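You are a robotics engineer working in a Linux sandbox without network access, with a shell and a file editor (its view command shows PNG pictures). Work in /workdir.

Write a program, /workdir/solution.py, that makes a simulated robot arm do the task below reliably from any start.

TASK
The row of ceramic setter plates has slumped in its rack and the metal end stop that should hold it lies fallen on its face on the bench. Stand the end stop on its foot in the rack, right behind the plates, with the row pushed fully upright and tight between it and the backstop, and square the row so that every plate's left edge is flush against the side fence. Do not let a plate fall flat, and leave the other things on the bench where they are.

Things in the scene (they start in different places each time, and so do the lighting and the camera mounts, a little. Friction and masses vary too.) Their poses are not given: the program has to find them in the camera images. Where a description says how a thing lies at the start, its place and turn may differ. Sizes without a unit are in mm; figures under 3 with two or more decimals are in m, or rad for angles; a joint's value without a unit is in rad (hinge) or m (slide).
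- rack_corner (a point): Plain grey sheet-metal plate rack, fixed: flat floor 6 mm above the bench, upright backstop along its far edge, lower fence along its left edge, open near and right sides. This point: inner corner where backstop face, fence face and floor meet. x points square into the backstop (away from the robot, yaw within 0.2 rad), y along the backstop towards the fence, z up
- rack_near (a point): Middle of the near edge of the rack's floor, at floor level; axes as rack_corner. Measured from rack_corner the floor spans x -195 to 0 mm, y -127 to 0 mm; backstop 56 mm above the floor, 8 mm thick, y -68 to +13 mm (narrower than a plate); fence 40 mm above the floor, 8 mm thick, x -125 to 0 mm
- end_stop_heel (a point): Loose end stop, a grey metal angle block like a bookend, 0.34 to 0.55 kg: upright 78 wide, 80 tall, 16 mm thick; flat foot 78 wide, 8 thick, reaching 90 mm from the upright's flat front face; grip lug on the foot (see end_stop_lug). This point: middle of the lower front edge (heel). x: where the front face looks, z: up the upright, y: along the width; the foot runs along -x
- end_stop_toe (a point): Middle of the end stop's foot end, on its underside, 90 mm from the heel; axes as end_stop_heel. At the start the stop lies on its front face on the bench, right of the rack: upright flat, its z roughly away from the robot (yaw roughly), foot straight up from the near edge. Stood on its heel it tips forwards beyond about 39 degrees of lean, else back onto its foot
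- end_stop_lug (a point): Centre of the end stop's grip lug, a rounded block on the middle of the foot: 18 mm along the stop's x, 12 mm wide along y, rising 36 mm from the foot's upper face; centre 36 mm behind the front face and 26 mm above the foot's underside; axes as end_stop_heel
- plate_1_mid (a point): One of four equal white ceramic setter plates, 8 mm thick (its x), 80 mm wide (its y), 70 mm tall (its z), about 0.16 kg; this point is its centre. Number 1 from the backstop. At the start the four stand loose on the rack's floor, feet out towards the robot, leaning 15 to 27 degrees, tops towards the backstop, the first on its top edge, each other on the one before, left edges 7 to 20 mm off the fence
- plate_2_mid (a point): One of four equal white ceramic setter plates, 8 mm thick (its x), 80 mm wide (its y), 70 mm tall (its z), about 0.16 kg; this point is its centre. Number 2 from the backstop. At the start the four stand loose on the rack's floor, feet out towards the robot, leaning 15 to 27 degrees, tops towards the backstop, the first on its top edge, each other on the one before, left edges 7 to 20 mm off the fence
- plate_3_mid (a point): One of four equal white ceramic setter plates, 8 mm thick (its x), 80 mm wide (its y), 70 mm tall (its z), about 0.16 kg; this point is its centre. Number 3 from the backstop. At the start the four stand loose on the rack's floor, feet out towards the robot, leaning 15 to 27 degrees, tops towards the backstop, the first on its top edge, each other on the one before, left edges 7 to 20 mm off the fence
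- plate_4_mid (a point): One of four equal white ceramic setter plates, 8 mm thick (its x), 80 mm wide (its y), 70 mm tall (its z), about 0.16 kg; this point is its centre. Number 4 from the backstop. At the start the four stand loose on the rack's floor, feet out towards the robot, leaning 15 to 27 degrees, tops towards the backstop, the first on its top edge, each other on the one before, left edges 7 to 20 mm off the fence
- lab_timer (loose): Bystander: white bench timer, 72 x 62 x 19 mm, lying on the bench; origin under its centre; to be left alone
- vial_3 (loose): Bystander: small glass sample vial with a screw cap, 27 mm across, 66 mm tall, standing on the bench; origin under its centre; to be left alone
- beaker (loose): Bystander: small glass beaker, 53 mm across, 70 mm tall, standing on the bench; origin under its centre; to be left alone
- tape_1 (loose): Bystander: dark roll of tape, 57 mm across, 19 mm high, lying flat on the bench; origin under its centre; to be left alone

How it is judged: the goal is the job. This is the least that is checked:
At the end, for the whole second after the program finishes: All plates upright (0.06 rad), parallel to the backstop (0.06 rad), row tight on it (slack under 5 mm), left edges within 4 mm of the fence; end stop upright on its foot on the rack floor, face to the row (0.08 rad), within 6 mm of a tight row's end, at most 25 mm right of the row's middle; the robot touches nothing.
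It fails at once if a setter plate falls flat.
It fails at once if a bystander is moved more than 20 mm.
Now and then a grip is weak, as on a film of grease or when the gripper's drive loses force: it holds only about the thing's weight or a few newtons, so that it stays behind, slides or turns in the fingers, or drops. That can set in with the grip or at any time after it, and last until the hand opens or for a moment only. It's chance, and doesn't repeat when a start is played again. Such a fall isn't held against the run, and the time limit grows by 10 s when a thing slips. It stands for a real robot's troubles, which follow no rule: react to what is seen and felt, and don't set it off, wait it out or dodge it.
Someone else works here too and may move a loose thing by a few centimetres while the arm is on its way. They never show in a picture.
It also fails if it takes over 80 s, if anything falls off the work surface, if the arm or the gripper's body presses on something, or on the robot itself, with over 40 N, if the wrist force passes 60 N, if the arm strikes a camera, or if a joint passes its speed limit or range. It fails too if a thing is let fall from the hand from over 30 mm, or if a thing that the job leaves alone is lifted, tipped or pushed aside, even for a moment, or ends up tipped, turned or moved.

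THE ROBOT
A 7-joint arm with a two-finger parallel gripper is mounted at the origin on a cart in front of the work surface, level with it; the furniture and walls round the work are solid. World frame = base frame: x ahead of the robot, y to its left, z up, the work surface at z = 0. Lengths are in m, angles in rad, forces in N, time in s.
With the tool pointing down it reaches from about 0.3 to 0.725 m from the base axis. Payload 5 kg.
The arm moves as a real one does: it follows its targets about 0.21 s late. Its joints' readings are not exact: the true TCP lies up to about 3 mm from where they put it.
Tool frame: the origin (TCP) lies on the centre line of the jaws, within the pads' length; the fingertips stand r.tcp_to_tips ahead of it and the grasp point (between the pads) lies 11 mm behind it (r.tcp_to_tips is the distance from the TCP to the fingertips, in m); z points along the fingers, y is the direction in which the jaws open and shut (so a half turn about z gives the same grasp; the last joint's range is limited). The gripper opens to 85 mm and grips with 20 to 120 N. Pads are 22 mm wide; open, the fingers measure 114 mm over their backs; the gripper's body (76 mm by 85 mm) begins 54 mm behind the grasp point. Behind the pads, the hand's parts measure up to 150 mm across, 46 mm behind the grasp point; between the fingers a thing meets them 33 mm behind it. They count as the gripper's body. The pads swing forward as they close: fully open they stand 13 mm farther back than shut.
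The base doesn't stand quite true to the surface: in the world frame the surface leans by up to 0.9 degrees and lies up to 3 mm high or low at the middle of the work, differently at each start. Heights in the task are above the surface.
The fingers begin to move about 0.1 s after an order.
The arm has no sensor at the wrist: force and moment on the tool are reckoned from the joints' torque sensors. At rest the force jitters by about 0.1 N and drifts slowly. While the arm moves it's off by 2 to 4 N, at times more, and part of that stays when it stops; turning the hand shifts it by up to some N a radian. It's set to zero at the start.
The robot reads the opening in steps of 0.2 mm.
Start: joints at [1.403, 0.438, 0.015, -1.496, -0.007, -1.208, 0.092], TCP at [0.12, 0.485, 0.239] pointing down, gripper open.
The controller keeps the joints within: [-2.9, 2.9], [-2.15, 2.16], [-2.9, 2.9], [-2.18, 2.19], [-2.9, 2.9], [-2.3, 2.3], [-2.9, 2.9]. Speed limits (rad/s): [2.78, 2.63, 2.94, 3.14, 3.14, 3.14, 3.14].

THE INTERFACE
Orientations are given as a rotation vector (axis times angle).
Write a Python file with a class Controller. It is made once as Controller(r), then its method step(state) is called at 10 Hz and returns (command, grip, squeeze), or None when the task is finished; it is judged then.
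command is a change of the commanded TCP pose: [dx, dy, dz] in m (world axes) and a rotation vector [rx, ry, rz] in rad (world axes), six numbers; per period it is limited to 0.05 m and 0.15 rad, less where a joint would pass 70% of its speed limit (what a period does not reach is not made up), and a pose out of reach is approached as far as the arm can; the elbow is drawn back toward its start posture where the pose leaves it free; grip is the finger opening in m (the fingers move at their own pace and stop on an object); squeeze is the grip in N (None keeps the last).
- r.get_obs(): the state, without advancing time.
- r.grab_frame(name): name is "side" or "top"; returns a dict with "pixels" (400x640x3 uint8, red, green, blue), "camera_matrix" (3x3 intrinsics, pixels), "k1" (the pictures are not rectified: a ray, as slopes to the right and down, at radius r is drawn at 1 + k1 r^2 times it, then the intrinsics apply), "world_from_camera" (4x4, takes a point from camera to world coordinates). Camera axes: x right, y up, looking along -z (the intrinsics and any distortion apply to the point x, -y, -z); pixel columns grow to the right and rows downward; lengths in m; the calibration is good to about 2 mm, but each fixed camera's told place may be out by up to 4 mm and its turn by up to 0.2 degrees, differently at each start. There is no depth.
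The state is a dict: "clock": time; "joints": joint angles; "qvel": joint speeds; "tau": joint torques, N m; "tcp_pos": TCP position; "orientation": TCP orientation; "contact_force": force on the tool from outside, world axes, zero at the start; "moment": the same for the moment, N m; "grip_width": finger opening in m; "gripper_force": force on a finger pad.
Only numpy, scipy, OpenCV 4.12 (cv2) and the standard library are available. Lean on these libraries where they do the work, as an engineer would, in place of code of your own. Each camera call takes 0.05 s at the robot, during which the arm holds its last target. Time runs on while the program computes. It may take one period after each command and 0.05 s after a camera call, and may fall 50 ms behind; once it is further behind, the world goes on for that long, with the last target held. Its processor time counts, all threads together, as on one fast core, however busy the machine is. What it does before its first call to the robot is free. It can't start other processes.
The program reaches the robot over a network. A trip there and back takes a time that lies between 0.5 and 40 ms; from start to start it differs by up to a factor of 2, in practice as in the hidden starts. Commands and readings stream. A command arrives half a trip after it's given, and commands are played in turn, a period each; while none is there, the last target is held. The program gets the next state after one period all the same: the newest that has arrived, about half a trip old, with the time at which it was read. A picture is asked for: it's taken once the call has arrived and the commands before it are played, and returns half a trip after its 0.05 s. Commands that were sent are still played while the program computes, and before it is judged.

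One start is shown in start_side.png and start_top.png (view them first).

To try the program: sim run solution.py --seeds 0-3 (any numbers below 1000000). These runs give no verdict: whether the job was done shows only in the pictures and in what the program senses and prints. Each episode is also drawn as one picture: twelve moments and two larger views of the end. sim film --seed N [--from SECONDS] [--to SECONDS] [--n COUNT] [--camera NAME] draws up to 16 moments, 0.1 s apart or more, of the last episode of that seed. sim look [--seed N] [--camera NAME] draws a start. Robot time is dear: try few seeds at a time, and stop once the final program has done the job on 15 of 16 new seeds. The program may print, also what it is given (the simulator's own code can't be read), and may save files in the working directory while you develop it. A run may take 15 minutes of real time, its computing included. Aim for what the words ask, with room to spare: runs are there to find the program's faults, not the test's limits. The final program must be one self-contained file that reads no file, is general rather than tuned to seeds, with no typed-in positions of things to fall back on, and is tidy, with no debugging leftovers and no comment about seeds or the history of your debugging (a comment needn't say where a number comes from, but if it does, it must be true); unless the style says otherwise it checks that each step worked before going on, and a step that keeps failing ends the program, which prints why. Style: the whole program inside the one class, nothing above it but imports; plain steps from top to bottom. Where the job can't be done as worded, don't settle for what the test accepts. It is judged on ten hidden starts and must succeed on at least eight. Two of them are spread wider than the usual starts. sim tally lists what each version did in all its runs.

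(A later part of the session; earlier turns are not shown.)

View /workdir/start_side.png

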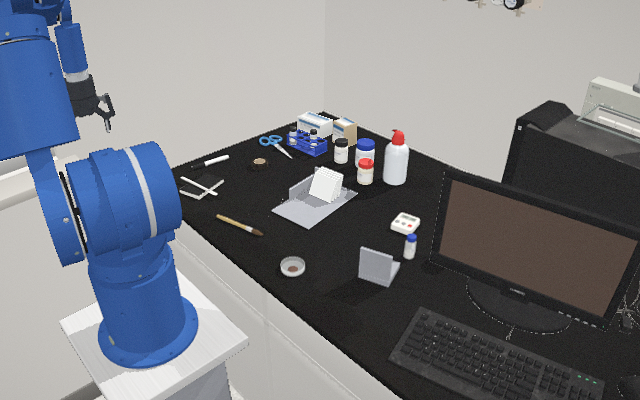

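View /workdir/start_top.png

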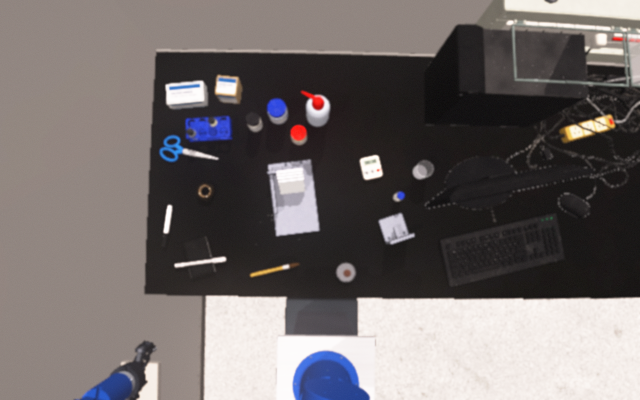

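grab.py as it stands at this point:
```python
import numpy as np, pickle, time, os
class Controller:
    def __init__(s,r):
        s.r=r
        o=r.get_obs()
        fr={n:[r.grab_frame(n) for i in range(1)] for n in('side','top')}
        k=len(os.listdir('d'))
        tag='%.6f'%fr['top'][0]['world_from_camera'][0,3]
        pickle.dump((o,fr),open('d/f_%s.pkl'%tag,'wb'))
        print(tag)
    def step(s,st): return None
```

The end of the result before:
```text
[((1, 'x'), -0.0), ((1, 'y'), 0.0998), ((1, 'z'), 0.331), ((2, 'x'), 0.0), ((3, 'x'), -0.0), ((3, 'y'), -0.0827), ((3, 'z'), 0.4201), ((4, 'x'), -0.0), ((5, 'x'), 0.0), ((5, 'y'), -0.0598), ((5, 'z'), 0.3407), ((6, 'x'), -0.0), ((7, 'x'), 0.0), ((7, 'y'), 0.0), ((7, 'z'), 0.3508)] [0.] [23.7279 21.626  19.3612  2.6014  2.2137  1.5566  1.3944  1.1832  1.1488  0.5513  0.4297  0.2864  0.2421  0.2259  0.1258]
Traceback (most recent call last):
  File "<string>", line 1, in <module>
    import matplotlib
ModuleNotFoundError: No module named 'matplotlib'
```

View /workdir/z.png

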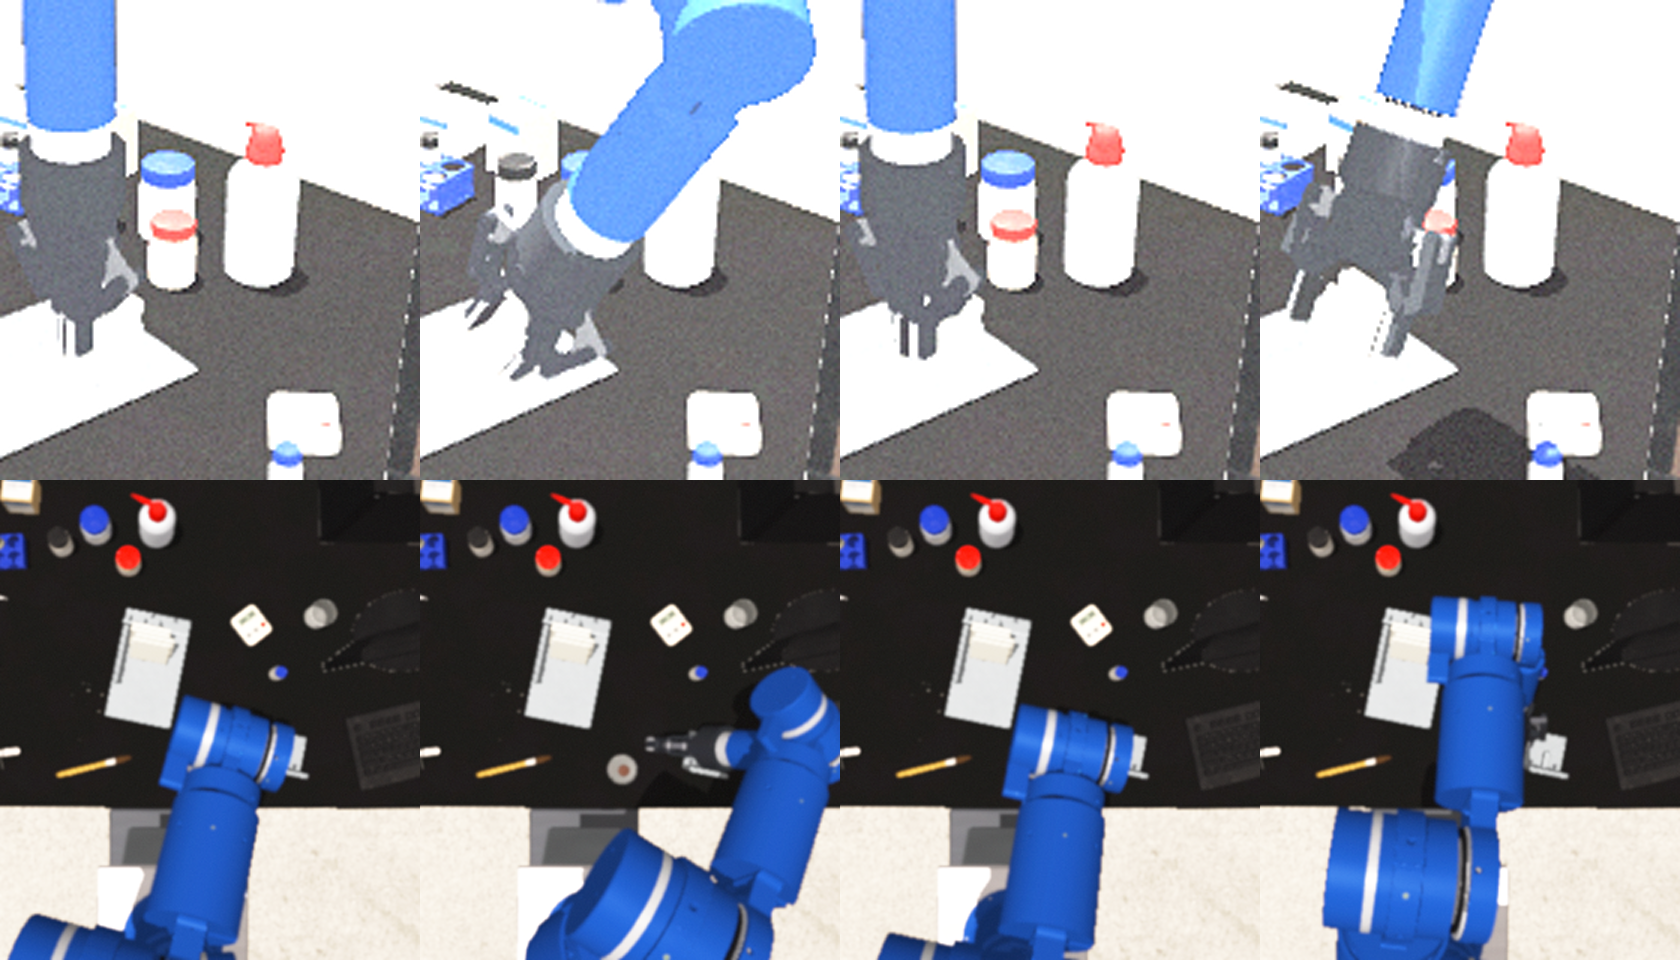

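```bash
cd /workdir; for s in 26 32 43 49 59 20 24 38 41 44 56; do sim run grab.py --seeds $s >/dev/null; mv d/f_*.pkl d/s$s.pkl; done
cat > vis.py <<'E'
import itertools

import cv2
import numpy as np
from scipy.ndimage import map_coordinates
from scipy.optimize import least_squares
from scipy.spatial.transform import Rotation


class Controller:
    # Shapes: boxes (low corner, high corner) in each thing's own frame.
    RACK = np.array([[[-195, -127, -2], [32, 13, 0]],
                     [[0, -68, 0], [8, 13, 56]],
                     [[-125, 0, 0], [0, 8, 40]]]) / 1000
    STOP = np.array([[[-16, -39, 0], [0, 39, 80]],
                     [[-90, -39, 0], [-16, 39, 8]],
                     [[-45, -6, 8], [-27, 6, 44]]]) / 1000
    FLAT_PLATE = np.array([[[-35, -40, 0], [35, 40, 8]]]) / 1000
    SLUMPED_ROW = np.array([[[-62, -100, 0], [10, -5, 72]]]) / 1000
    HAND = np.array([[[-14, -42, -40], [14, 42, 10]],
                     [[-22, -75, -110], [22, 75, -40]],
                     [[-45, -45, -350], [45, 45, -65]]]) / 1000

    # ---------------------------------------------------------------- geometry

    @staticmethod
    def pose(x=0.0, y=0.0, z=0.0, yaw=0.0, pitch=0.0):
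        """4x4 pose; a positive pitch tips the x axis down."""
        T = np.eye(4)
        T[:3, :3] = Rotation.from_euler("ZY", [yaw, pitch]).as_matrix()
        T[:3, 3] = x, y, z
        return T

    @staticmethod
    def apply(T, points):
        return np.asarray(points) @ T[:3, :3].T + T[:3, 3]

    @staticmethod
    def yaw_of(T):
        return np.arctan2(-T[0, 1], T[1, 1])

    # ------------------------------------------------------------------ vision

    def look(self):
        """Take a picture with each camera and prepare it for edge fitting."""
        views = []
        for name in ("top", "side"):
            view = dict(self.r.grab_frame(name), name=name)
            view["pose"] = self.pose(*self.camera_shift[name]) @ view["world_from_camera"]
            rgb = view["pixels"].astype(np.float32)
            view["grey"] = cv2.cvtColor(rgb, cv2.COLOR_RGB2GRAY)
            view["slope"] = cv2.merge([cv2.Sobel(view["grey"], -1, *d, scale=1 / 8) for d in ((1, 0), (0, 1))])
            blue = (rgb[..., 2] > 1.6 * rgb[..., 0] + 20).astype(np.uint8)
            blue = cv2.morphologyEx(blue, cv2.MORPH_CLOSE, np.ones((15, 15)))
            view["arm"] = cv2.dilate(blue, np.ones((7, 7))) > 0
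            views.append(view)
        return views

    def project(self, view, points):
        p = (points - view["pose"][:3, 3]) @ view["pose"][:3, :3] * [1, -1, -1]
        ray = p[..., :2] / p[..., 2:]
        ray = ray * (1 + view["k1"] * (ray ** 2).sum(-1, keepdims=True))
        return ray @ view["camera_matrix"][:2, :2].T + view["camera_matrix"][:2, 2]

    @staticmethod
    def sample(image, pixels):
        """Values of an image at a two-dimensional array of pixel positions."""
        return cv2.remap(image.astype(np.float32, copy=False), pixels.astype(np.float32), None, cv2.INTER_LINEAR)

    def face_seen(self, view, shape, T, points):
        """Axis of the shape's face that the sight line through each point meets first, or -1."""
        eye = (view["pose"][:3, 3] - T[:3, 3]) @ T[:3, :3]
        rays = (points - view["pose"][:3, 3]) @ T[:3, :3]
        low, high = (shape - eye).transpose(1, 2, 0)[..., None] / rays.T[:, None]
        enter, leave = np.minimum(low, high), np.maximum(low, high).min(0)
        depth = np.where(enter.max(0) < leave, enter.max(0), np.inf)
        axis = enter[:, depth.argmin(0), np.arange(len(points))].argmax(0)
        return np.where(np.isfinite(depth.min(0)), axis, -1)

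    @staticmethod
    def wireframe(shape):
        """Points along all edges of a shape, and the edges' directions."""
        points, directions = [], []
        for box, axis, i, j in itertools.product(shape, range(3), range(2), range(2)):
            for along in np.arange(box[0, axis] + 0.005, box[1, axis] - 0.004, 0.007):
                points.append(np.roll([along, box[i, axis - 2], box[j, axis - 1]], axis))
                directions.append(np.eye(3)[axis])
        return np.array(points), np.array(directions)

    def visible_edges(self, view, shape, wire, T, screens):
        """World points on the edges a camera should show, and their normals in the picture."""
        points, along = self.apply(T, wire[0]), wire[1] @ T[:3, :3].T
        across = np.cross(points - view["pose"][:3, 3], along)
        across *= 0.0005 / np.linalg.norm(across, axis=1, keepdims=True)
        a, b = self.face_seen(view, shape, T, np.vstack([points + across, points - across])).reshape(2, -1)
        keep = a != b
        if view["name"] == "top":  # too blurred for inner edges, and it sees upright ones end on
            keep &= (np.minimum(a, b) < 0) & (abs(along[:, 2]) < 0.7)
        points, along = points[keep], along[keep]
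        pixels = self.project(view, points)
        keep = ~map_coordinates(view["arm"], pixels.T[::-1], order=0)
        for screen in screens:
            keep &= self.face_seen(view, *screen, points) < 0
        normals = (self.project(view, points + 0.001 * along) - pixels)[:, ::-1] * [1, -1]
        return points[keep], (normals / np.linalg.norm(normals, axis=1, keepdims=True))[keep]

    def edge_strength(self, view, pixels, normals):
        """Brightness slope across an expected edge, less the slope along it."""
        slope = self.sample(view["slope"], pixels)
        nx, ny = normals.T
        return abs(slope[..., 0] * nx + slope[..., 1] * ny) - abs(slope[..., 0] * ny - slope[..., 1] * nx)

    def refine(self, views, shape, wire, T, screens):
        """Fit place and yaw to the nearest picture edges. Returns the share of edges met, and the pose."""
        steps = np.linspace(-3, 3, 13)
        height, share = T[2, 3], 0.0
        for _ in range(3):
            matches, expected = [], 0
            for view in views:
                points, normals = self.visible_edges(view, shape, wire, T, screens)
                if len(points) < 12:
                    continue
                pixels = self.project(view, points)
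                g = self.edge_strength(view, pixels + steps[:, None, None] * normals, normals)
                before, mid, after = g[:-4], g[2:-2], g[4:]
                peak = (mid >= np.max([before, g[1:-3], g[3:-1], after], 0)) & (mid > 2.5)
                offset = steps[2:-2, None] + (after - before) / np.maximum(4 * mid - 2 * before - 2 * after, 1e-6)
                offset = offset[np.where(peak, abs(offset), np.inf).argmin(0), np.arange(len(points))]
                found = peak.any(0)
                matches.append((view, points[found], normals[found], (pixels + offset[:, None] * normals)[found]))
                expected += len(points)
            if sum(len(match[1]) for match in matches) < 12:
                return 0.0, T
            to_origin = self.pose(*-T[:3, 3])

            def misfit(change):
                move = self.pose(*(T[:3, 3] + change[:3]), change[3]) @ to_origin
                gaps = [((self.project(v, self.apply(move, p)) - e) * n).sum(1) for v, p, n, e in matches]
                return np.concatenate(gaps + [np.full(25, (T[2, 3] + change[2] - height) / 0.012)])

            fit = least_squares(misfit, np.zeros(4), loss="cauchy", f_scale=0.5, x_scale=[1, 1, 1, 20], max_nfev=5)
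            T = self.pose(*(T[:3, 3] + fit.x[:3]), fit.x[3]) @ to_origin @ T
            share = (abs(fit.fun[:-25]) < 0.7).sum() / expected
        return share, T

    def locate(self, views, shape, guesses, reach, screens=()):
        """Slide each guessed pose over the bench by up to reach and refine the most promising ones."""
        wire = self.wireframe(shape)
        screens = [*screens, (self.HAND, self.hand())]
        line = np.arange(-reach, reach + 1e-6, 0.003)
        shifts = np.array(list(itertools.product(line, line)))
        ranked = []
        for T in guesses:
            votes, count = np.zeros(len(shifts)), 10
            for view in views:
                points, normals = self.visible_edges(view, shape, wire, T, screens)
                if len(points) < 12:
                    continue
                pixels = self.project(view, points + 0.01 * np.eye(3, k=-1)[:, None])
                moved = pixels[0] + np.tensordot(shifts / 0.01, pixels[1:] - pixels[0], 1)
                g = np.maximum(self.edge_strength(view, moved, normals), 0)
                votes += (g / (g + 12)).sum(1)
                count += len(points)
            ranked.append((votes.max() / count, self.pose(*shifts[votes.argmax()]) @ T))
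        ranked.sort(key=lambda entry: -entry[0])
        self.dbg=[self.refine(views, shape, wire, T, screens) for _, T in ranked[:4]]
        return max(self.dbg, key=lambda e: e[0])

    def bench_map(self, top):
        """The top picture laid on the bench: cell positions and a label for each bright thing."""
        x, y = np.mgrid[0.25:0.8:self.CELL, -0.45:0.45:self.CELL]
        cells = np.dstack([x, y, np.full_like(x, 0.01)])
        grey = self.sample(top["grey"], self.project(top, cells))
        bright = (grey > np.median(grey) + 45).astype(np.uint8)
        bright = cv2.morphologyEx(bright, cv2.MORPH_CLOSE, np.ones((3, 3)))
        bright = cv2.morphologyEx(bright, cv2.MORPH_OPEN, np.ones((3, 3)))
        return cells[..., :2], cv2.connectedComponents(bright)[1]
    CELL=0.003
    def stop_guesses(self, middle, yaws, z=0.0):
        lying, standing = self.pose(x=-0.04, pitch=np.pi / 2), self.pose(x=0.045)
        return [self.pose(*middle, z, yaw) @ rest for yaw in yaws for rest in (lying, standing)]
E
cat > tv.py <<'E'
import pickle,glob,cv2,numpy as np,time,re
from vis import Controller as C
np.set_printoptions(precision=4,suppress=True,linewidth=200)
class Rb:
    def __init__(s,fr): s.fr=fr
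    def grab_frame(s,n): return s.fr[n][0]
ims=[];E=[]
for f in sorted(glob.glob('d/s*.pkl'),key=lambda f:int(re.findall(r'\d+',f)[0])):
    o,fr=pickle.load(open(f,'rb'));c=C();c.r=Rb(fr);c.camera_shift={n:np.zeros(3) for n in fr}
    c.hand=lambda:c.pose(.12,.485,.239,0,np.pi)
    t0=time.process_time()
    V=c.look();cells,lab=c.bench_map(V[0])
    blobs=[cells[lab==i] for i in range(1,lab.max()+1)]
    g=[c.pose(*b.mean(0),.006,y)@c.pose(.082,.057) for b in blobs if .02<len(b)*9e-6<.06 for y in np.arange(-.36,.37,.04)]
    s,T=c.locate(V[:1],c.RACK,g,.021)
    s2,T2=c.locate(V[1:],c.RACK,[T],.021,[(c.SLUMPED_ROW,T)])
    d=T2[:3,3]-T[:3,3]; right=V[1]['pose'][:3,0]*[1,1,0]
    p=T[:3,3]+right*(d@right)/2;p[2]=.006
    rack=c.pose(*p,(c.yaw_of(T)+c.yaw_of(T2))/2)
    for v,t in zip(V,(T,T2)): v['pose']=c.pose(*(p-t[:3,3]))@v['pose']
    # floor edges
    e=[]
    for v in V:
      for a,b,n in(([-.195,-.11],[-.195,0],[-1,0]),([-.18,-.127],[0,-.127],[0,-1]),([.032,-.12],[.032,-.1],[1,0]),([-.19,.013],[-.14,.013],[0,1])):
        st=np.arange(-.012,.0121,.0005);P=np.linspace(a,b,20)[None]+st[:,None,None]*np.array(n);P=np.dstack([P,0*P[...,0]])
        pr=np.maximum(-np.gradient(c.sample(v['grey'],c.project(v,c.apply(rack,P))).mean(1)),0)**3;e.append((pr*st).sum()/pr.sum()*1000)
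    E.append(e)
    t1=time.process_time()
    g=[T_ for b in blobs if .0045<len(b)*9e-6<.015 and b.mean(0)[1]<p[1] for T_ in c.stop_guesses(b.mean(0),np.arange(-1.5,1.51,.12))]
    s3,S=c.locate(V,c.STOP,g,.018); alt=[(round(float(a),2),int(b[2,2]>.5)) for a,b in c.dbg]
    t2=time.process_time()
    s5,S5=c.locate(V,c.STOP,[S@c.pose(pitch=-np.pi/2)@c.pose(yaw=np.pi)],.012)
    s4,P=c.locate(V,c.FLAT_PLATE,[rack@c.pose(-.115,-.06,0,y) for y in np.arange(-.3,.31,.1)],.03)
    print(f,'rack %.2f %.2f'%(s,s2),p[:2],'%.3f dyaw %.3f'%(c.yaw_of(T),c.yaw_of(T2)-c.yaw_of(T)),(d*1000).round(1),'stop %.2f/%.2f'%(s3,s5),S[:3,3],'%.2f'%c.yaw_of(S),'flat %.2f'%s4,(np.linalg.inv(rack)@P)[:2,3],'%.2f t %.2f %.2f'%(c.yaw_of(P)-c.yaw_of(rack),t1-t0,t2-t1))
    if f=='d/s0.pkl':
        cv2.imwrite('z2.png',np.vstack([cv2.resize(v['pixels'][130:330,380:640,::-1],None,fx=4,fy=4) for v in V]))
print(np.mean(E,0),np.std(E,0))
E
python3 tv.py
```

View /workdir/z2.png

```text
d/s0.pkl rack 0.63 0.84 [0.6632 0.0975] -0.199 dyaw -0.003 [-7.1 -3.9  0.8] stop 0.75/0.36 [ 0.3572 -0.2237 -0.0002] -0.22 flat 0.27 [-0.1007 -0.0881] -0.01 t 0.13 0.18
d/s1.pkl rack 0.81 0.92 [0.689  0.1774] 0.176 dyaw -0.007 [  3.  -12.4   0.3] stop 0.87/0.58 [ 0.5166 -0.2136  0.001 ] 0.83 flat 0.29 [-0.1043 -0.0881] 0.01 t 0.11 0.18
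d/s2.pkl rack 0.66 0.86 [0.6827 0.1755] -0.166 dyaw -0.003 [-1.   3.4  1.8] stop 0.93/0.53 [ 0.4503 -0.2881 -0.0052] -0.16 flat 0.32 [-0.0971 -0.0878] 0.02 t 0.08 0.24
d/s3.pkl rack 0.75 0.91 [0.6462 0.1095] 0.033 dyaw 0.011 [-5.1 -3.1 -1.1] stop 0.71/0.55 [ 0.4652 -0.2649  0.0004] 0.07 flat 0.30 [-0.0994 -0.0876] 0.01 t 0.08 0.25
d/s4.pkl rack 0.65 0.91 [0.7102 0.128 ] -0.174 dyaw -0.000 [-7.7 -2.4 -0. ] stop 0.77/0.30 [ 0.4478 -0.1382  0.0039] -0.65 flat 0.30 [-0.108  -0.0881] 0.00 t 0.11 0.18
d/s5.pkl rack 0.72 0.90 [0.6718 0.2817] -0.092 dyaw -0.001 [-9.9  2.2  2. ] stop 0.74/0.38 [ 0.4301 -0.153  -0.0033] -0.36 flat 0.27 [-0.1058 -0.0878] 0.00 t 0.11 0.18
d/s6.pkl rack 0.72 0.94 [0.6357 0.0829] -0.051 dyaw -0.011 [-5.8  2.8  1.2] stop 0.81/0.46 [ 0.3645 -0.2831  0.0012] 0.09 flat 0.34 [-0.1092 -0.0886] 0.02 t 0.11 0.18
d/s7.pkl rack 0.76 0.89 [0.6572 0.1409] -0.111 dyaw -0.000 [-5.2 -0.8  1.1] stop 0.86/0.44 [ 0.4023 -0.1598 -0.003 ] -0.22 flat 0.86 [-0.1038 -0.0499] 0.01 t 0.08 0.25
d/s8.pkl rack 0.67 0.90 [0.6561 0.235 ] 0.113 dyaw -0.005 [  1.8 -10.2  -0.7] stop 0.79/0.45 [ 0.44   -0.2718  0.0034] -0.47 flat 0.23 [-0.1031 -0.0899] -0.00 t 0.11 0.18
d/s9.pkl rack 0.71 0.94 [0.6005 0.2325] 0.109 dyaw -0.006 [-11.2  -4.1  -0.3] stop 0.81/0.57 [ 0.4499 -0.2269  0.0021] 0.49 flat 0.33 [-0.1012 -0.0893] 0.01 t 0.12 0.17
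d/s10.pkl rack 0.80 0.89 [0.7062 0.0999] -0.144 dyaw -0.010 [-0.4  0.6  1.2] stop 0.88/0.52 [ 0.4017 -0.1654 -0.0001] 0.19 flat 0.28 [-0.1005 -0.088 ] 0.00 t 0.11 0.17
d/s11.pkl rack 0.75 0.87 [0.6682 0.2559] -0.190 dyaw 0.009 [-5.5  3.4  0.5] stop 0.80/0.52 [ 0.5152 -0.1601  0.0015] -0.24 flat 0.34 [-0.1121 -0.0874] 0.03 t 0.11 0.18
d/s12.pkl rack 0.57 0.92 [0.6354 0.1887] -0.130 dyaw 0.015 [-19.1  -1.9  -0.4] stop 0.68/0.46 [ 0.5494 -0.204  -0.0031] 0.41 flat 0.29 [-0.1079 -0.089 ] 0.00 t 0.10 0.18
d/s13.pkl rack 0.82 0.92 [0.7084 0.1266] -0.099 dyaw -0.010 [-5.2 -5.9  0.7] stop 0.75/0.55 [ 0.4982 -0.1646  0.0004] 0.20 flat 0.27 [-0.1022 -0.0888] -0.00 t 0.09 0.24
d/s14.pkl rack 0.73 0.90 [0.712  0.0488] 0.143 dyaw 0.006 [-0.4 -1.7  0.1] stop 0.86/0.54 [ 0.5363 -0.1975 -0.0005] 0.05 flat 0.28 [-0.0988 -0.0283] 0.01 t 0.08 0.25
d/s15.pkl rack 0.75 0.91 [0.702  0.1921] -0.186 dyaw -0.004 [-14.8  -9.    0.8] stop 0.71/0.49 [ 0.5698 -0.1527 -0.0003] 0.95 flat 0.80 [-0.1122 -0.0576] 0.00 t 0.11 0.19
d/s20.pkl rack 0.84 0.81 [0.6886 0.0813] 0.004 dyaw 0.015 [0.4 4.3 0.2] stop 0.75/0.50 [ 0.3566 -0.252   0.0029] -0.39 flat 0.28 [-0.0991 -0.0873] 0.01 t 0.09 0.26
d/s24.pkl rack 0.61 0.87 [0.6482 0.0541] 0.004 dyaw 0.005 [ -8.3 -13.9   0.5] stop 0.65/0.50 [ 0.5147 -0.1764  0.0023] 0.21 flat 0.27 [-0.1069 -0.0874] -0.01 t 0.08 0.25
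d/s26.pkl rack 0.60 0.91 [0.6425 0.0432] 0.080 dyaw 0.005 [-4.7 -5.9 -0.6] stop 0.88/0.53 [ 0.481  -0.1989  0.0027] 0.55 flat 0.62 [-0.1081 -0.0503] 0.01 t 0.08 0.25
d/s32.pkl rack 0.66 0.90 [0.7062 0.1182] -0.071 dyaw 0.002 [ 0.4 -4.   0.5] stop 0.81/0.53 [ 0.4623 -0.1065 -0.0009] 0.15 flat 0.64 [-0.1037 -0.0571] -0.00 t 0.11 0.18
d/s38.pkl rack 0.77 0.90 [0.7046 0.0857] 0.050 dyaw 0.009 [ 3.5 -2.  -0.7] stop 0.88/0.46 [ 0.3951 -0.1625 -0.0006] -0.63 flat 0.28 [-0.0986 -0.0876] 0.01 t 0.11 0.18
d/s41.pkl rack 0.75 0.89 [0.6616 0.2894] 0.129 dyaw 0.005 [-7.8 -4.5 -1.6] stop 0.71/0.50 [ 0.5302 -0.2325  0.0065] 0.08 flat 0.36 [-0.1018 -0.0879] 0.00 t 0.11 0.17
d/s43.pkl rack 0.41 0.94 [0.6644 0.0683] 0.120 dyaw 0.014 [-1.7 -5.5  0.2] stop 0.93/0.61 [ 0.4516 -0.1971  0.0036] 0.72 flat 0.72 [-0.1085 -0.0487] 0.01 t 0.10 0.18
d/s44.pkl rack 0.78 0.91 [0.6327 0.1778] 0.188 dyaw 0.008 [-14.8  -6.3  -1.9] stop 0.73/0.51 [ 0.4021 -0.1604  0.0036] 0.01 flat 0.40 [-0.0964 -0.0871] -0.01 t 0.08 0.25
d/s49.pkl rack 0.74 0.93 [0.6129 0.2679] 0.046 dyaw -0.006 [-5.  -0.2  1.5] stop 0.68/0.41 [ 0.3965 -0.1716 -0.0017] -0.42 flat 0.63 [-0.1133 -0.0611] 0.03 t 0.08 0.31
d/s56.pkl rack 0.78 0.89 [0.7058 0.0864] 0.085 dyaw 0.000 [-10.8  -1.8  -0.3] stop 0.73/0.46 [ 0.4242 -0.1849  0.0038] -0.01 flat 0.27 [-0.0937 -0.0873] -0.01 t 0.08 0.24
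d/s59.pkl rack 0.74 0.85 [0.6477 0.1439] -0.054 dyaw 0.008 [ 6.3  3.3 -0.7] stop 0.90/0.66 [ 0.3685 -0.252   0.0036] 0.45 flat 0.74 [-0.1053 -0.0595] 0.03 t 0.11 0.18
[4.0238 0.9343 5.442  1.7092 1.1347 1.2534 7.3341 0.0727] [4.5293 0.7036 4.6974 0.9002 0.3249 0.5618 2.3326 1.4194]
```

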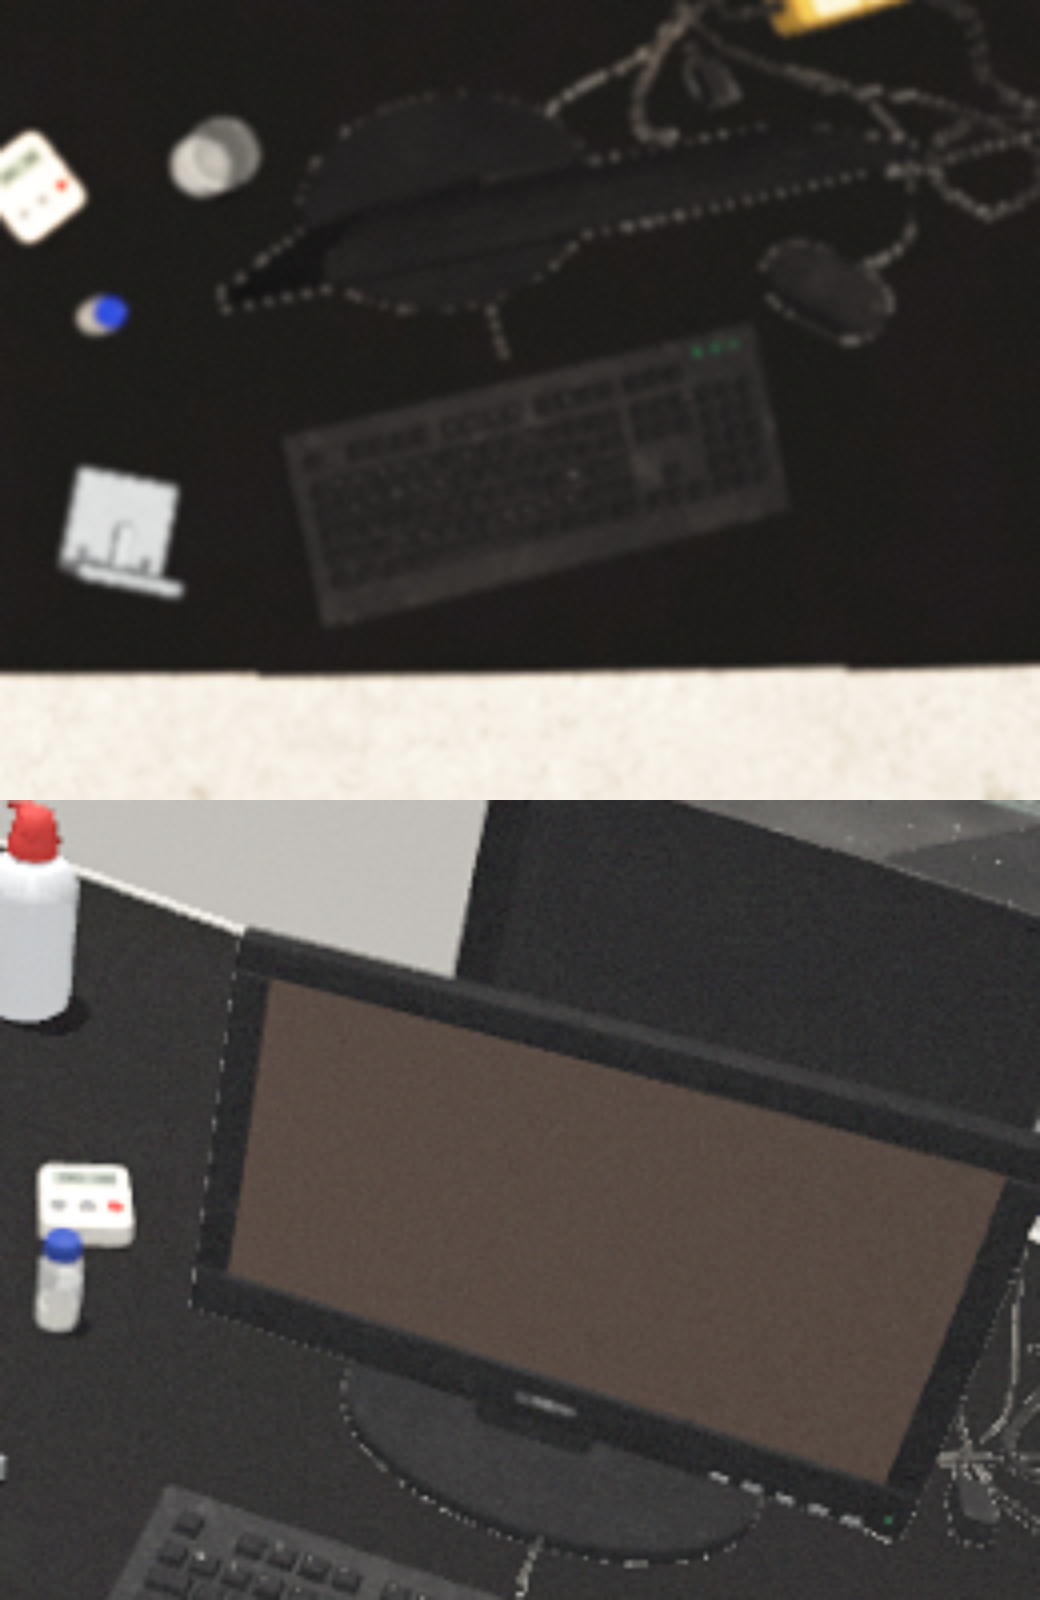

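```bash
cd /workdir; sed -i 's/\[\[\[-195, -127, -2\], \[32, 13, 0\]\]/[[[-195, -127, -2], [40, 14, 0]]/' vis.py; sed -i 's/\.032/.040/g; s/\.013\]/.014]/g; s/c.pose(.082,.057)/c.pose(.078,.057)/' tv.py; python3 tv.py | cut -c1-170
cat > ik.py <<'E'
import numpy as np,pickle
from scipy.spatial.transform import Rotation as R
from scipy.optimize import least_squares
from vis import Controller as C
np.set_printoptions(precision=3,suppress=True,linewidth=200)
c=C()
OFF={0:[0,.0998,.331],2:[0,-.0827,.4201],4:[0,-.0598,.3407],6:[0,0,.3508]}
def fk(q):
    r=R.identity();p=np.zeros(3);P=[]
    for i,s in enumerate([1,1,1,-1,1,-1,1]):
        r=r*R.from_euler('zy'[i%2],s*q[i])
        if i in OFF: p=p+r.apply(OFF[i]);P.append(p)
    return p,r*R.from_euler('z',np.pi),P
def ik(T):
    b=np.arctan2(T[1,3],T[0,3])
    def f(q):
        p,r,_=fk(q);return np.r_[p-T[:3,3],.3*(r*R.from_matrix(T[:3,:3]).inv()).as_rotvec(),1e-3*q[2]]
    s=least_squares(f,[b,.6,0,-1.6,0,-.9,0]);return s.x,round(float(np.abs(s.fun).max()),4),fk(s.x)[2][2]
D=np.diag([1.,-1,-1,1])
if __name__=='__main__':
    o,fr=pickle.load(open('d/s0.pkl','rb'))
    V={n:dict(fr[n][0],pose=fr[n][0]['world_from_camera']) for n in fr}
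    for a,b in(((441,163),(461,186)),((428.5,256),(436,207))):
        s=least_squares(lambda p:np.r_[c.project(V['side'],p)-a,c.project(V['top'],p)-b],[.5,-.3,.1]);print('monitor',s.x,s.fun)
    d=np.radians
    for x,y in((.40,-.15),(.42,-.25),(.48,-.15),(.55,-.15),(.5,0)):
        for rel in(45,60,75):
            print('stand',x,y,rel,*ik(c.pose(x,y,.035,np.arctan2(y,x)+d(rel),-d(58))@D))
    for x,y in((.44,.15),(.55,.1),(.55,.22)):
        for t in (30,35,45): print('platepick',x,y,t,*ik(c.pose(x,y,.01,0,d(t))@D))
        for t in (25,35,40): print('plateput',x,y,t,*ik(c.pose(x+.12,y+.03,.06,.15,-d(t))@D))
    for x,y,yaw in((.7,.2,.2),(.7,0,.2),(.72,.22,-.2)):
        print('square',x,y,*ik(c.pose(x,y,.03,yaw+np.pi/2,-d(28))@D))
E
python3 ik.py
```

```text
d/s0.pkl rack 1.00 0.82 [0.6638 0.0969] -0.198 dyaw -0.004 [-17.8 -15.5  -2.4] stop 0.65/0.45 [ 0.3587 -0.2227 -0.0006] -0.19 flat 0.27 [-0.1105 -0.0875] 0.01 t 0.12 0.17
d/s1.pkl rack 0.99 0.94 [0.6893 0.1774] 0.176 dyaw -0.008 [  2.4 -11.9  -0.9] stop 0.87/0.57 [ 0.5168 -0.2137  0.0014] 0.83 flat 0.29 [-0.1034 -0.0877] 0.01 t 0.12 0.18
d/s2.pkl rack 0.99 0.87 [0.6833 0.1746] -0.163 dyaw -0.005 [-14.  -11.8  -0.6] stop 0.68/0.45 [ 0.451  -0.2823 -0.0036] -0.17 flat 0.32 [-0.0997 -0.0878] 0.01 t 0.10 0.25
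d/s3.pkl rack 1.00 0.93 [0.6467 0.1094] 0.033 dyaw 0.014 [-8.9 -5.9 -1.7] stop 0.74/0.55 [ 0.4656 -0.2644  0.0002] 0.08 flat 0.29 [-0.0998 -0.087 ] 0.01 t 0.09 0.24
d/s4.pkl rack 1.00 0.87 [0.7032 0.1264] -0.172 dyaw -0.001 [ -5.7 -12.5  -2.8] stop 0.83/0.42 [ 0.4444 -0.1353  0.001 ] -0.66 flat 0.29 [-0.1007 -0.0875] -0.01 t 0.12 0.1
d/s5.pkl rack 0.98 0.95 [0.6653 0.2795] -0.091 dyaw -0.004 [-3.  -1.9  0.8] stop 0.95/0.45 [ 0.4251 -0.1526 -0.0049] -0.36 flat 0.25 [-0.0979 -0.0876] 0.00 t 0.11 0.17
d/s6.pkl rack 1.00 0.93 [0.6285 0.0805] -0.050 dyaw -0.010 [-3.5 -5.8 -1.6] stop 0.67/0.54 [ 0.3599 -0.2823 -0.0008] 0.11 flat 0.35 [-0.1006 -0.0876] 0.02 t 0.12 0.18
d/s7.pkl rack 1.00 0.94 [0.6576 0.1401] -0.110 dyaw 0.001 [-15.  -10.7  -1.2] stop 0.84/0.43 [ 0.4029 -0.1579 -0.0027] -0.22 flat 0.93 [-0.1045 -0.0494] 0.01 t 0.09 0.25
d/s8.pkl rack 1.00 0.81 [0.6563 0.2331] 0.114 dyaw -0.004 [ -6.6 -17.1  -3.9] stop 0.77/0.43 [ 0.4413 -0.2692  0.003 ] -0.47 flat 0.31 [-0.1036 -0.0878] 0.00 t 0.12 0.17
d/s9.pkl rack 1.00 0.88 [0.6012 0.2315] 0.108 dyaw -0.005 [-14.8  -6.3  -2. ] stop 0.88/0.62 [ 0.4502 -0.2266  0.0022] 0.49 flat 0.32 [-0.1024 -0.0879] 0.01 t 0.12 0.17
d/s10.pkl rack 0.99 0.91 [0.7065 0.0997] -0.144 dyaw -0.011 [-1.3  1.2 -0.1] stop 0.91/0.48 [ 0.4019 -0.1659  0.0004] 0.19 flat 0.31 [-0.1003 -0.0876] -0.00 t 0.11 0.18
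d/s11.pkl rack 0.98 0.92 [0.6623 0.2549] -0.188 dyaw 0.008 [2.1 0.7 0.4] stop 0.91/0.53 [ 0.5096 -0.1604  0.0012] -0.24 flat 0.34 [-0.1038 -0.0871] 0.01 t 0.12 0.18
d/s12.pkl rack 1.00 0.83 [0.628  0.1845] -0.130 dyaw 0.016 [-19.2 -14.7  -2.7] stop 0.67/0.47 [ 0.5332 -0.2081  0.0024] 0.39 flat 0.32 [-0.1003 -0.0869] -0.00 t 0.12 0.19
d/s13.pkl rack 1.00 0.94 [0.7088 0.1263] -0.098 dyaw -0.012 [-7.3 -7.  -0.7] stop 0.85/0.52 [ 0.4984 -0.1645  0.0007] 0.21 flat 0.27 [-0.1017 -0.0883] -0.00 t 0.09 0.24
d/s14.pkl rack 0.84 0.92 [0.713  0.0496] 0.141 dyaw 0.010 [-4.6 -5.  -0.7] stop 0.86/0.57 [ 0.5359 -0.1967  0.0002] 0.05 flat 0.28 [-0.1007 -0.0287] 0.01 t 0.09 0.24
d/s15.pkl rack 1.00 0.94 [0.6957 0.1909] -0.183 dyaw -0.008 [ -7.  -12.1  -0.8] stop 0.74/0.47 [ 0.5669 -0.1514 -0.0024] 0.88 flat 0.83 [-0.1042 -0.0561] 0.01 t 0.12 0.17
d/s20.pkl rack 0.94 0.82 [0.6893 0.0816] 0.006 dyaw 0.015 [-2.4  2.6 -0.1] stop 0.63/0.42 [ 0.3568 -0.2514  0.0036] -0.38 flat 0.27 [-0.1003 -0.087 ] 0.02 t 0.09 0.22
d/s24.pkl rack 0.99 0.89 [0.6445 0.0523] -0.003 dyaw 0.013 [ -8.7 -17.9  -1.8] stop 0.73/0.58 [ 0.515  -0.1756 -0.0011] 0.20 flat 0.27 [-0.1012 -0.0872] 0.01 t 0.09 0.23
d/s26.pkl rack 1.00 0.94 [0.6394 0.0418] 0.082 dyaw 0.004 [-2.4 -6.9 -1.8] stop 0.90/0.63 [ 0.4806 -0.1982  0.0005] 0.54 flat 0.68 [-0.105 -0.049] -0.01 t 0.08 0.23
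d/s32.pkl rack 1.00 0.82 [0.7063 0.1177] -0.073 dyaw 0.008 [-14.9 -19.5  -2.7] stop 0.66/0.45 [ 0.4623 -0.1045 -0.0006] 0.15 flat 0.64 [-0.105  -0.0572] 0.00 t 0.11 0.17
d/s38.pkl rack 0.99 0.88 [0.7048 0.0858] 0.051 dyaw 0.010 [ -6.2 -11.2  -1.9] stop 0.87/0.47 [ 0.3957 -0.1605  0.0001] -0.64 flat 0.27 [-0.1001 -0.0867] 0.02 t 0.11 0.17
d/s41.pkl rack 0.98 0.89 [0.6545 0.2859] 0.132 dyaw 0.005 [-1.5 -6.7 -2.4] stop 0.89/0.56 [ 0.5231 -0.2343  0.0062] 0.08 flat 0.35 [-0.1028 -0.0877] 0.00 t 0.12 0.18
d/s43.pkl rack 0.95 0.94 [0.6598 0.0674] 0.136 dyaw 0.000 [ -7.1 -17.4  -6.2] stop 0.92/0.50 [ 0.4503 -0.1938  0.0003] 0.68 flat 0.92 [-0.1046 -0.0465] 0.00 t 0.12 0.17
d/s44.pkl rack 1.00 0.93 [0.6257 0.1742] 0.188 dyaw 0.010 [-7.1 -5.4 -1.6] stop 0.83/0.46 [ 0.3964 -0.1628  0.002 ] 0.01 flat 0.38 [-0.0877 -0.0868] -0.02 t 0.09 0.23
d/s49.pkl rack 0.98 0.96 [0.6062 0.2648] 0.048 dyaw -0.006 [ 1.7 -2.8  1. ] stop 0.91/0.49 [ 0.392  -0.1714 -0.0043] -0.41 flat 0.67 [-0.1056 -0.0595] -0.02 t 0.09 0.25
d/s56.pkl rack 0.97 0.93 [0.6986 0.0834] 0.085 dyaw 0.001 [-2.4 -1.3 -1.1] stop 0.93/0.50 [ 0.4184 -0.1864  0.0025] -0.02 flat 0.28 [-0.0853 -0.0869] -0.02 t 0.09 0.24
d/s59.pkl rack 0.99 0.89 [0.6482 0.1437] -0.051 dyaw 0.007 [ 1.6 -0.9 -1.5] stop 0.87/0.66 [ 0.369  -0.2511  0.0038] 0.45 flat 0.78 [-0.1061 -0.0591] 0.02 t 0.12 0.18
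[ 0.4622  0.2922  0.152   0.7325  0.9764  0.8224 -2.0029 -1.3908] [0.4105 0.5229 0.5668 0.816  0.3277 0.5407 2.4891 1.5219]
monitor [ 0.601 -0.304  0.29 ] [ 3.972 -0.941 -3.821  2.918]
monitor [ 0.569 -0.31   0.054] [ 0.333 -0.062 -0.34   0.281]
stand 0.4 -0.15 45 [-1.149  0.985 -0.    -2.467 -1.387  1.04  -0.362] 0.0 [ 0.129 -0.273  0.221]
stand 0.4 -0.15 60 [-1.096  0.98  -0.    -1.91   1.217 -1.083 -2.863] 0.0 [ 0.17  -0.339  0.221]
stand 0.4 -0.15 75 [-1.011  1.017 -0.    -1.698  0.991 -1.214 -2.721] 0.0 [ 0.227 -0.392  0.221]
stand 0.42 -0.25 45 [-1.194  0.976 -0.    -2.332 -1.344  1.042 -0.191] 0.0 [ 0.132 -0.323  0.221]
stand 0.42 -0.25 60 [-1.256  0.998 -0.    -2.102 -1.792  1.021  0.048] 0.0 [ 0.16  -0.395  0.221]
stand 0.42 -0.25 75 [-1.117  1.057 -0.    -1.531  1.011 -1.254 -2.588] 0.0 [ 0.207 -0.458  0.221]
stand 0.48 -0.15 45 [-0.936  0.976 -0.    -2.299 -1.338  1.038 -0.153] 0.0 [ 0.216 -0.288  0.221]
stand 0.48 -0.15 60 [-0.927  1.005  0.    -1.728  1.242 -1.101 -2.683] 0.0 [ 0.261 -0.352  0.221]
stand 0.48 -0.15 75 [-0.868  1.069 -0.    -1.489  1.014 -1.263 -2.557] 0.0 [ 0.321 -0.401  0.221]
stand 0.55 -0.15 45 [-0.803  0.993  0.    -2.129 -1.334  1.008  0.022] 0.0 [ 0.292 -0.298  0.221]
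stand 0.55 -0.15 60 [-0.81   1.048 -0.    -1.544  1.239 -1.112 -2.519] 0.0 [ 0.339 -0.359  0.221]
stand 0.55 -0.15 75 [-0.769  1.135 -0.    -1.275  1.021 -1.309 -2.405] 0.0 [ 0.4   -0.407  0.221]
stand 0.5 0 45 [-0.638  0.976 -0.    -2.306 -1.339  1.039 -0.161] 0.0 [ 0.29  -0.21   0.221]
stand 0.5 0 60 [-0.628  1.004  0.    -1.736  1.241 -1.1   -2.69 ] 0.0 [ 0.351 -0.258  0.221]
stand 0.5 0 75 [-0.568  1.066  0.    -1.498  1.014 -1.262 -2.564] 0.0 [ 0.423 -0.287  0.221]
platepick 0.44 0.15 30 [ 0.305  1.074  0.    -1.161  0.153 -1.412  0.242] 0.0 [0.615 0.15  0.314]
platepick 0.44 0.15 35 [ 0.293  1.154  0.    -1.029  0.167 -1.549  0.239] 0.0 [0.641 0.15  0.297]
platepick 0.44 0.15 45 [ 0.274  1.334 -0.    -0.729  0.2   -1.84   0.25 ] 0.0 [0.688 0.15  0.258]
plateput 0.44 0.15 25 [ 0.532  0.695 -0.139 -1.99  -0.672 -0.054  0.958] 0.0001 [0.413 0.158 0.378]
plateput 0.44 0.15 35 [ 0.376  0.651 -0.    -1.914  1.399  0.131 -1.211] 0.0 [0.361 0.15  0.347]
plateput 0.44 0.15 40 [ 0.487  0.684 -0.    -2.046  0.705  0.334 -0.415] 0.0 [0.337 0.146 0.329]
platepick 0.55 0.1 30 [ 0.195  1.343  0.    -0.546  0.099 -1.767  0.189] 0.0 [0.725 0.1   0.314]
platepick 0.55 0.1 35 [ 0.188  1.529 -0.    -0.171  0.121 -2.041  0.21 ] 0.0 [0.751 0.1   0.297]
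platepick 0.55 0.1 45 [-0.113  1.728 -1.681  0.389  1.837 -2.093  0.323] 0.0142 [0.773 0.096 0.27 ]
plateput 0.55 0.1 25 [ 0.281  0.792 -0.    -1.627 -0.192 -0.294  0.303] 0.0 [0.523 0.108 0.378]
plateput 0.55 0.1 35 [ 0.39   0.817 -0.137 -1.738  0.115  0.012  0.061] 0.0001 [0.471 0.1   0.347]
plateput 0.55 0.1 40 [ 0.27   0.775 -0.    -1.753  0.759  0.112 -0.664] 0.0 [0.447 0.096 0.329]
platepick 0.55 0.22 30 [ 0.349  1.502  0.    -0.171  0.186 -1.959  0.377] 0.0 [0.725 0.22  0.314]
platepick 0.55 0.22 35 [ 0.338  1.593  0.044  0.021  0.18  -2.106  0.402] 0.0101 [0.731 0.213 0.304]
platepick 0.55 0.22 45 [-0.002  1.559  1.857 -0.418 -1.434 -2.322  0.59 ] 0.023 [0.757 0.204 0.277]
plateput 0.55 0.22 25 [ 0.478  0.853 -0.    -1.518 -0.377 -0.379  0.652] 0.0 [0.523 0.228 0.378]
plateput 0.55 0.22 35 [ 0.698  0.935 -0.297 -1.635 -0.264 -0.029  0.7  ] 0.0003 [0.471 0.22  0.347]
plateput 0.55 0.22 40 [ 0.761  0.973 -0.365 -1.601  0.34   0.037  0.154] 0.0004 [0.447 0.216 0.329]
square 0.7 0.2 [ 0.101  1.31  -0.    -0.474  0.491 -1.429 -1.758] 0.0 [0.733 0.039 0.34 ]
square 0.7 0 [-0.168  1.397 -0.    -0.286  0.455 -1.64  -1.949] 0.0 [ 0.733 -0.161  0.34 ]
square 0.72 0.22 [ 0.135  1.163 -0.    -0.8    0.53  -1.07  -1.469] 0.0 [0.687 0.059 0.34 ]
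```

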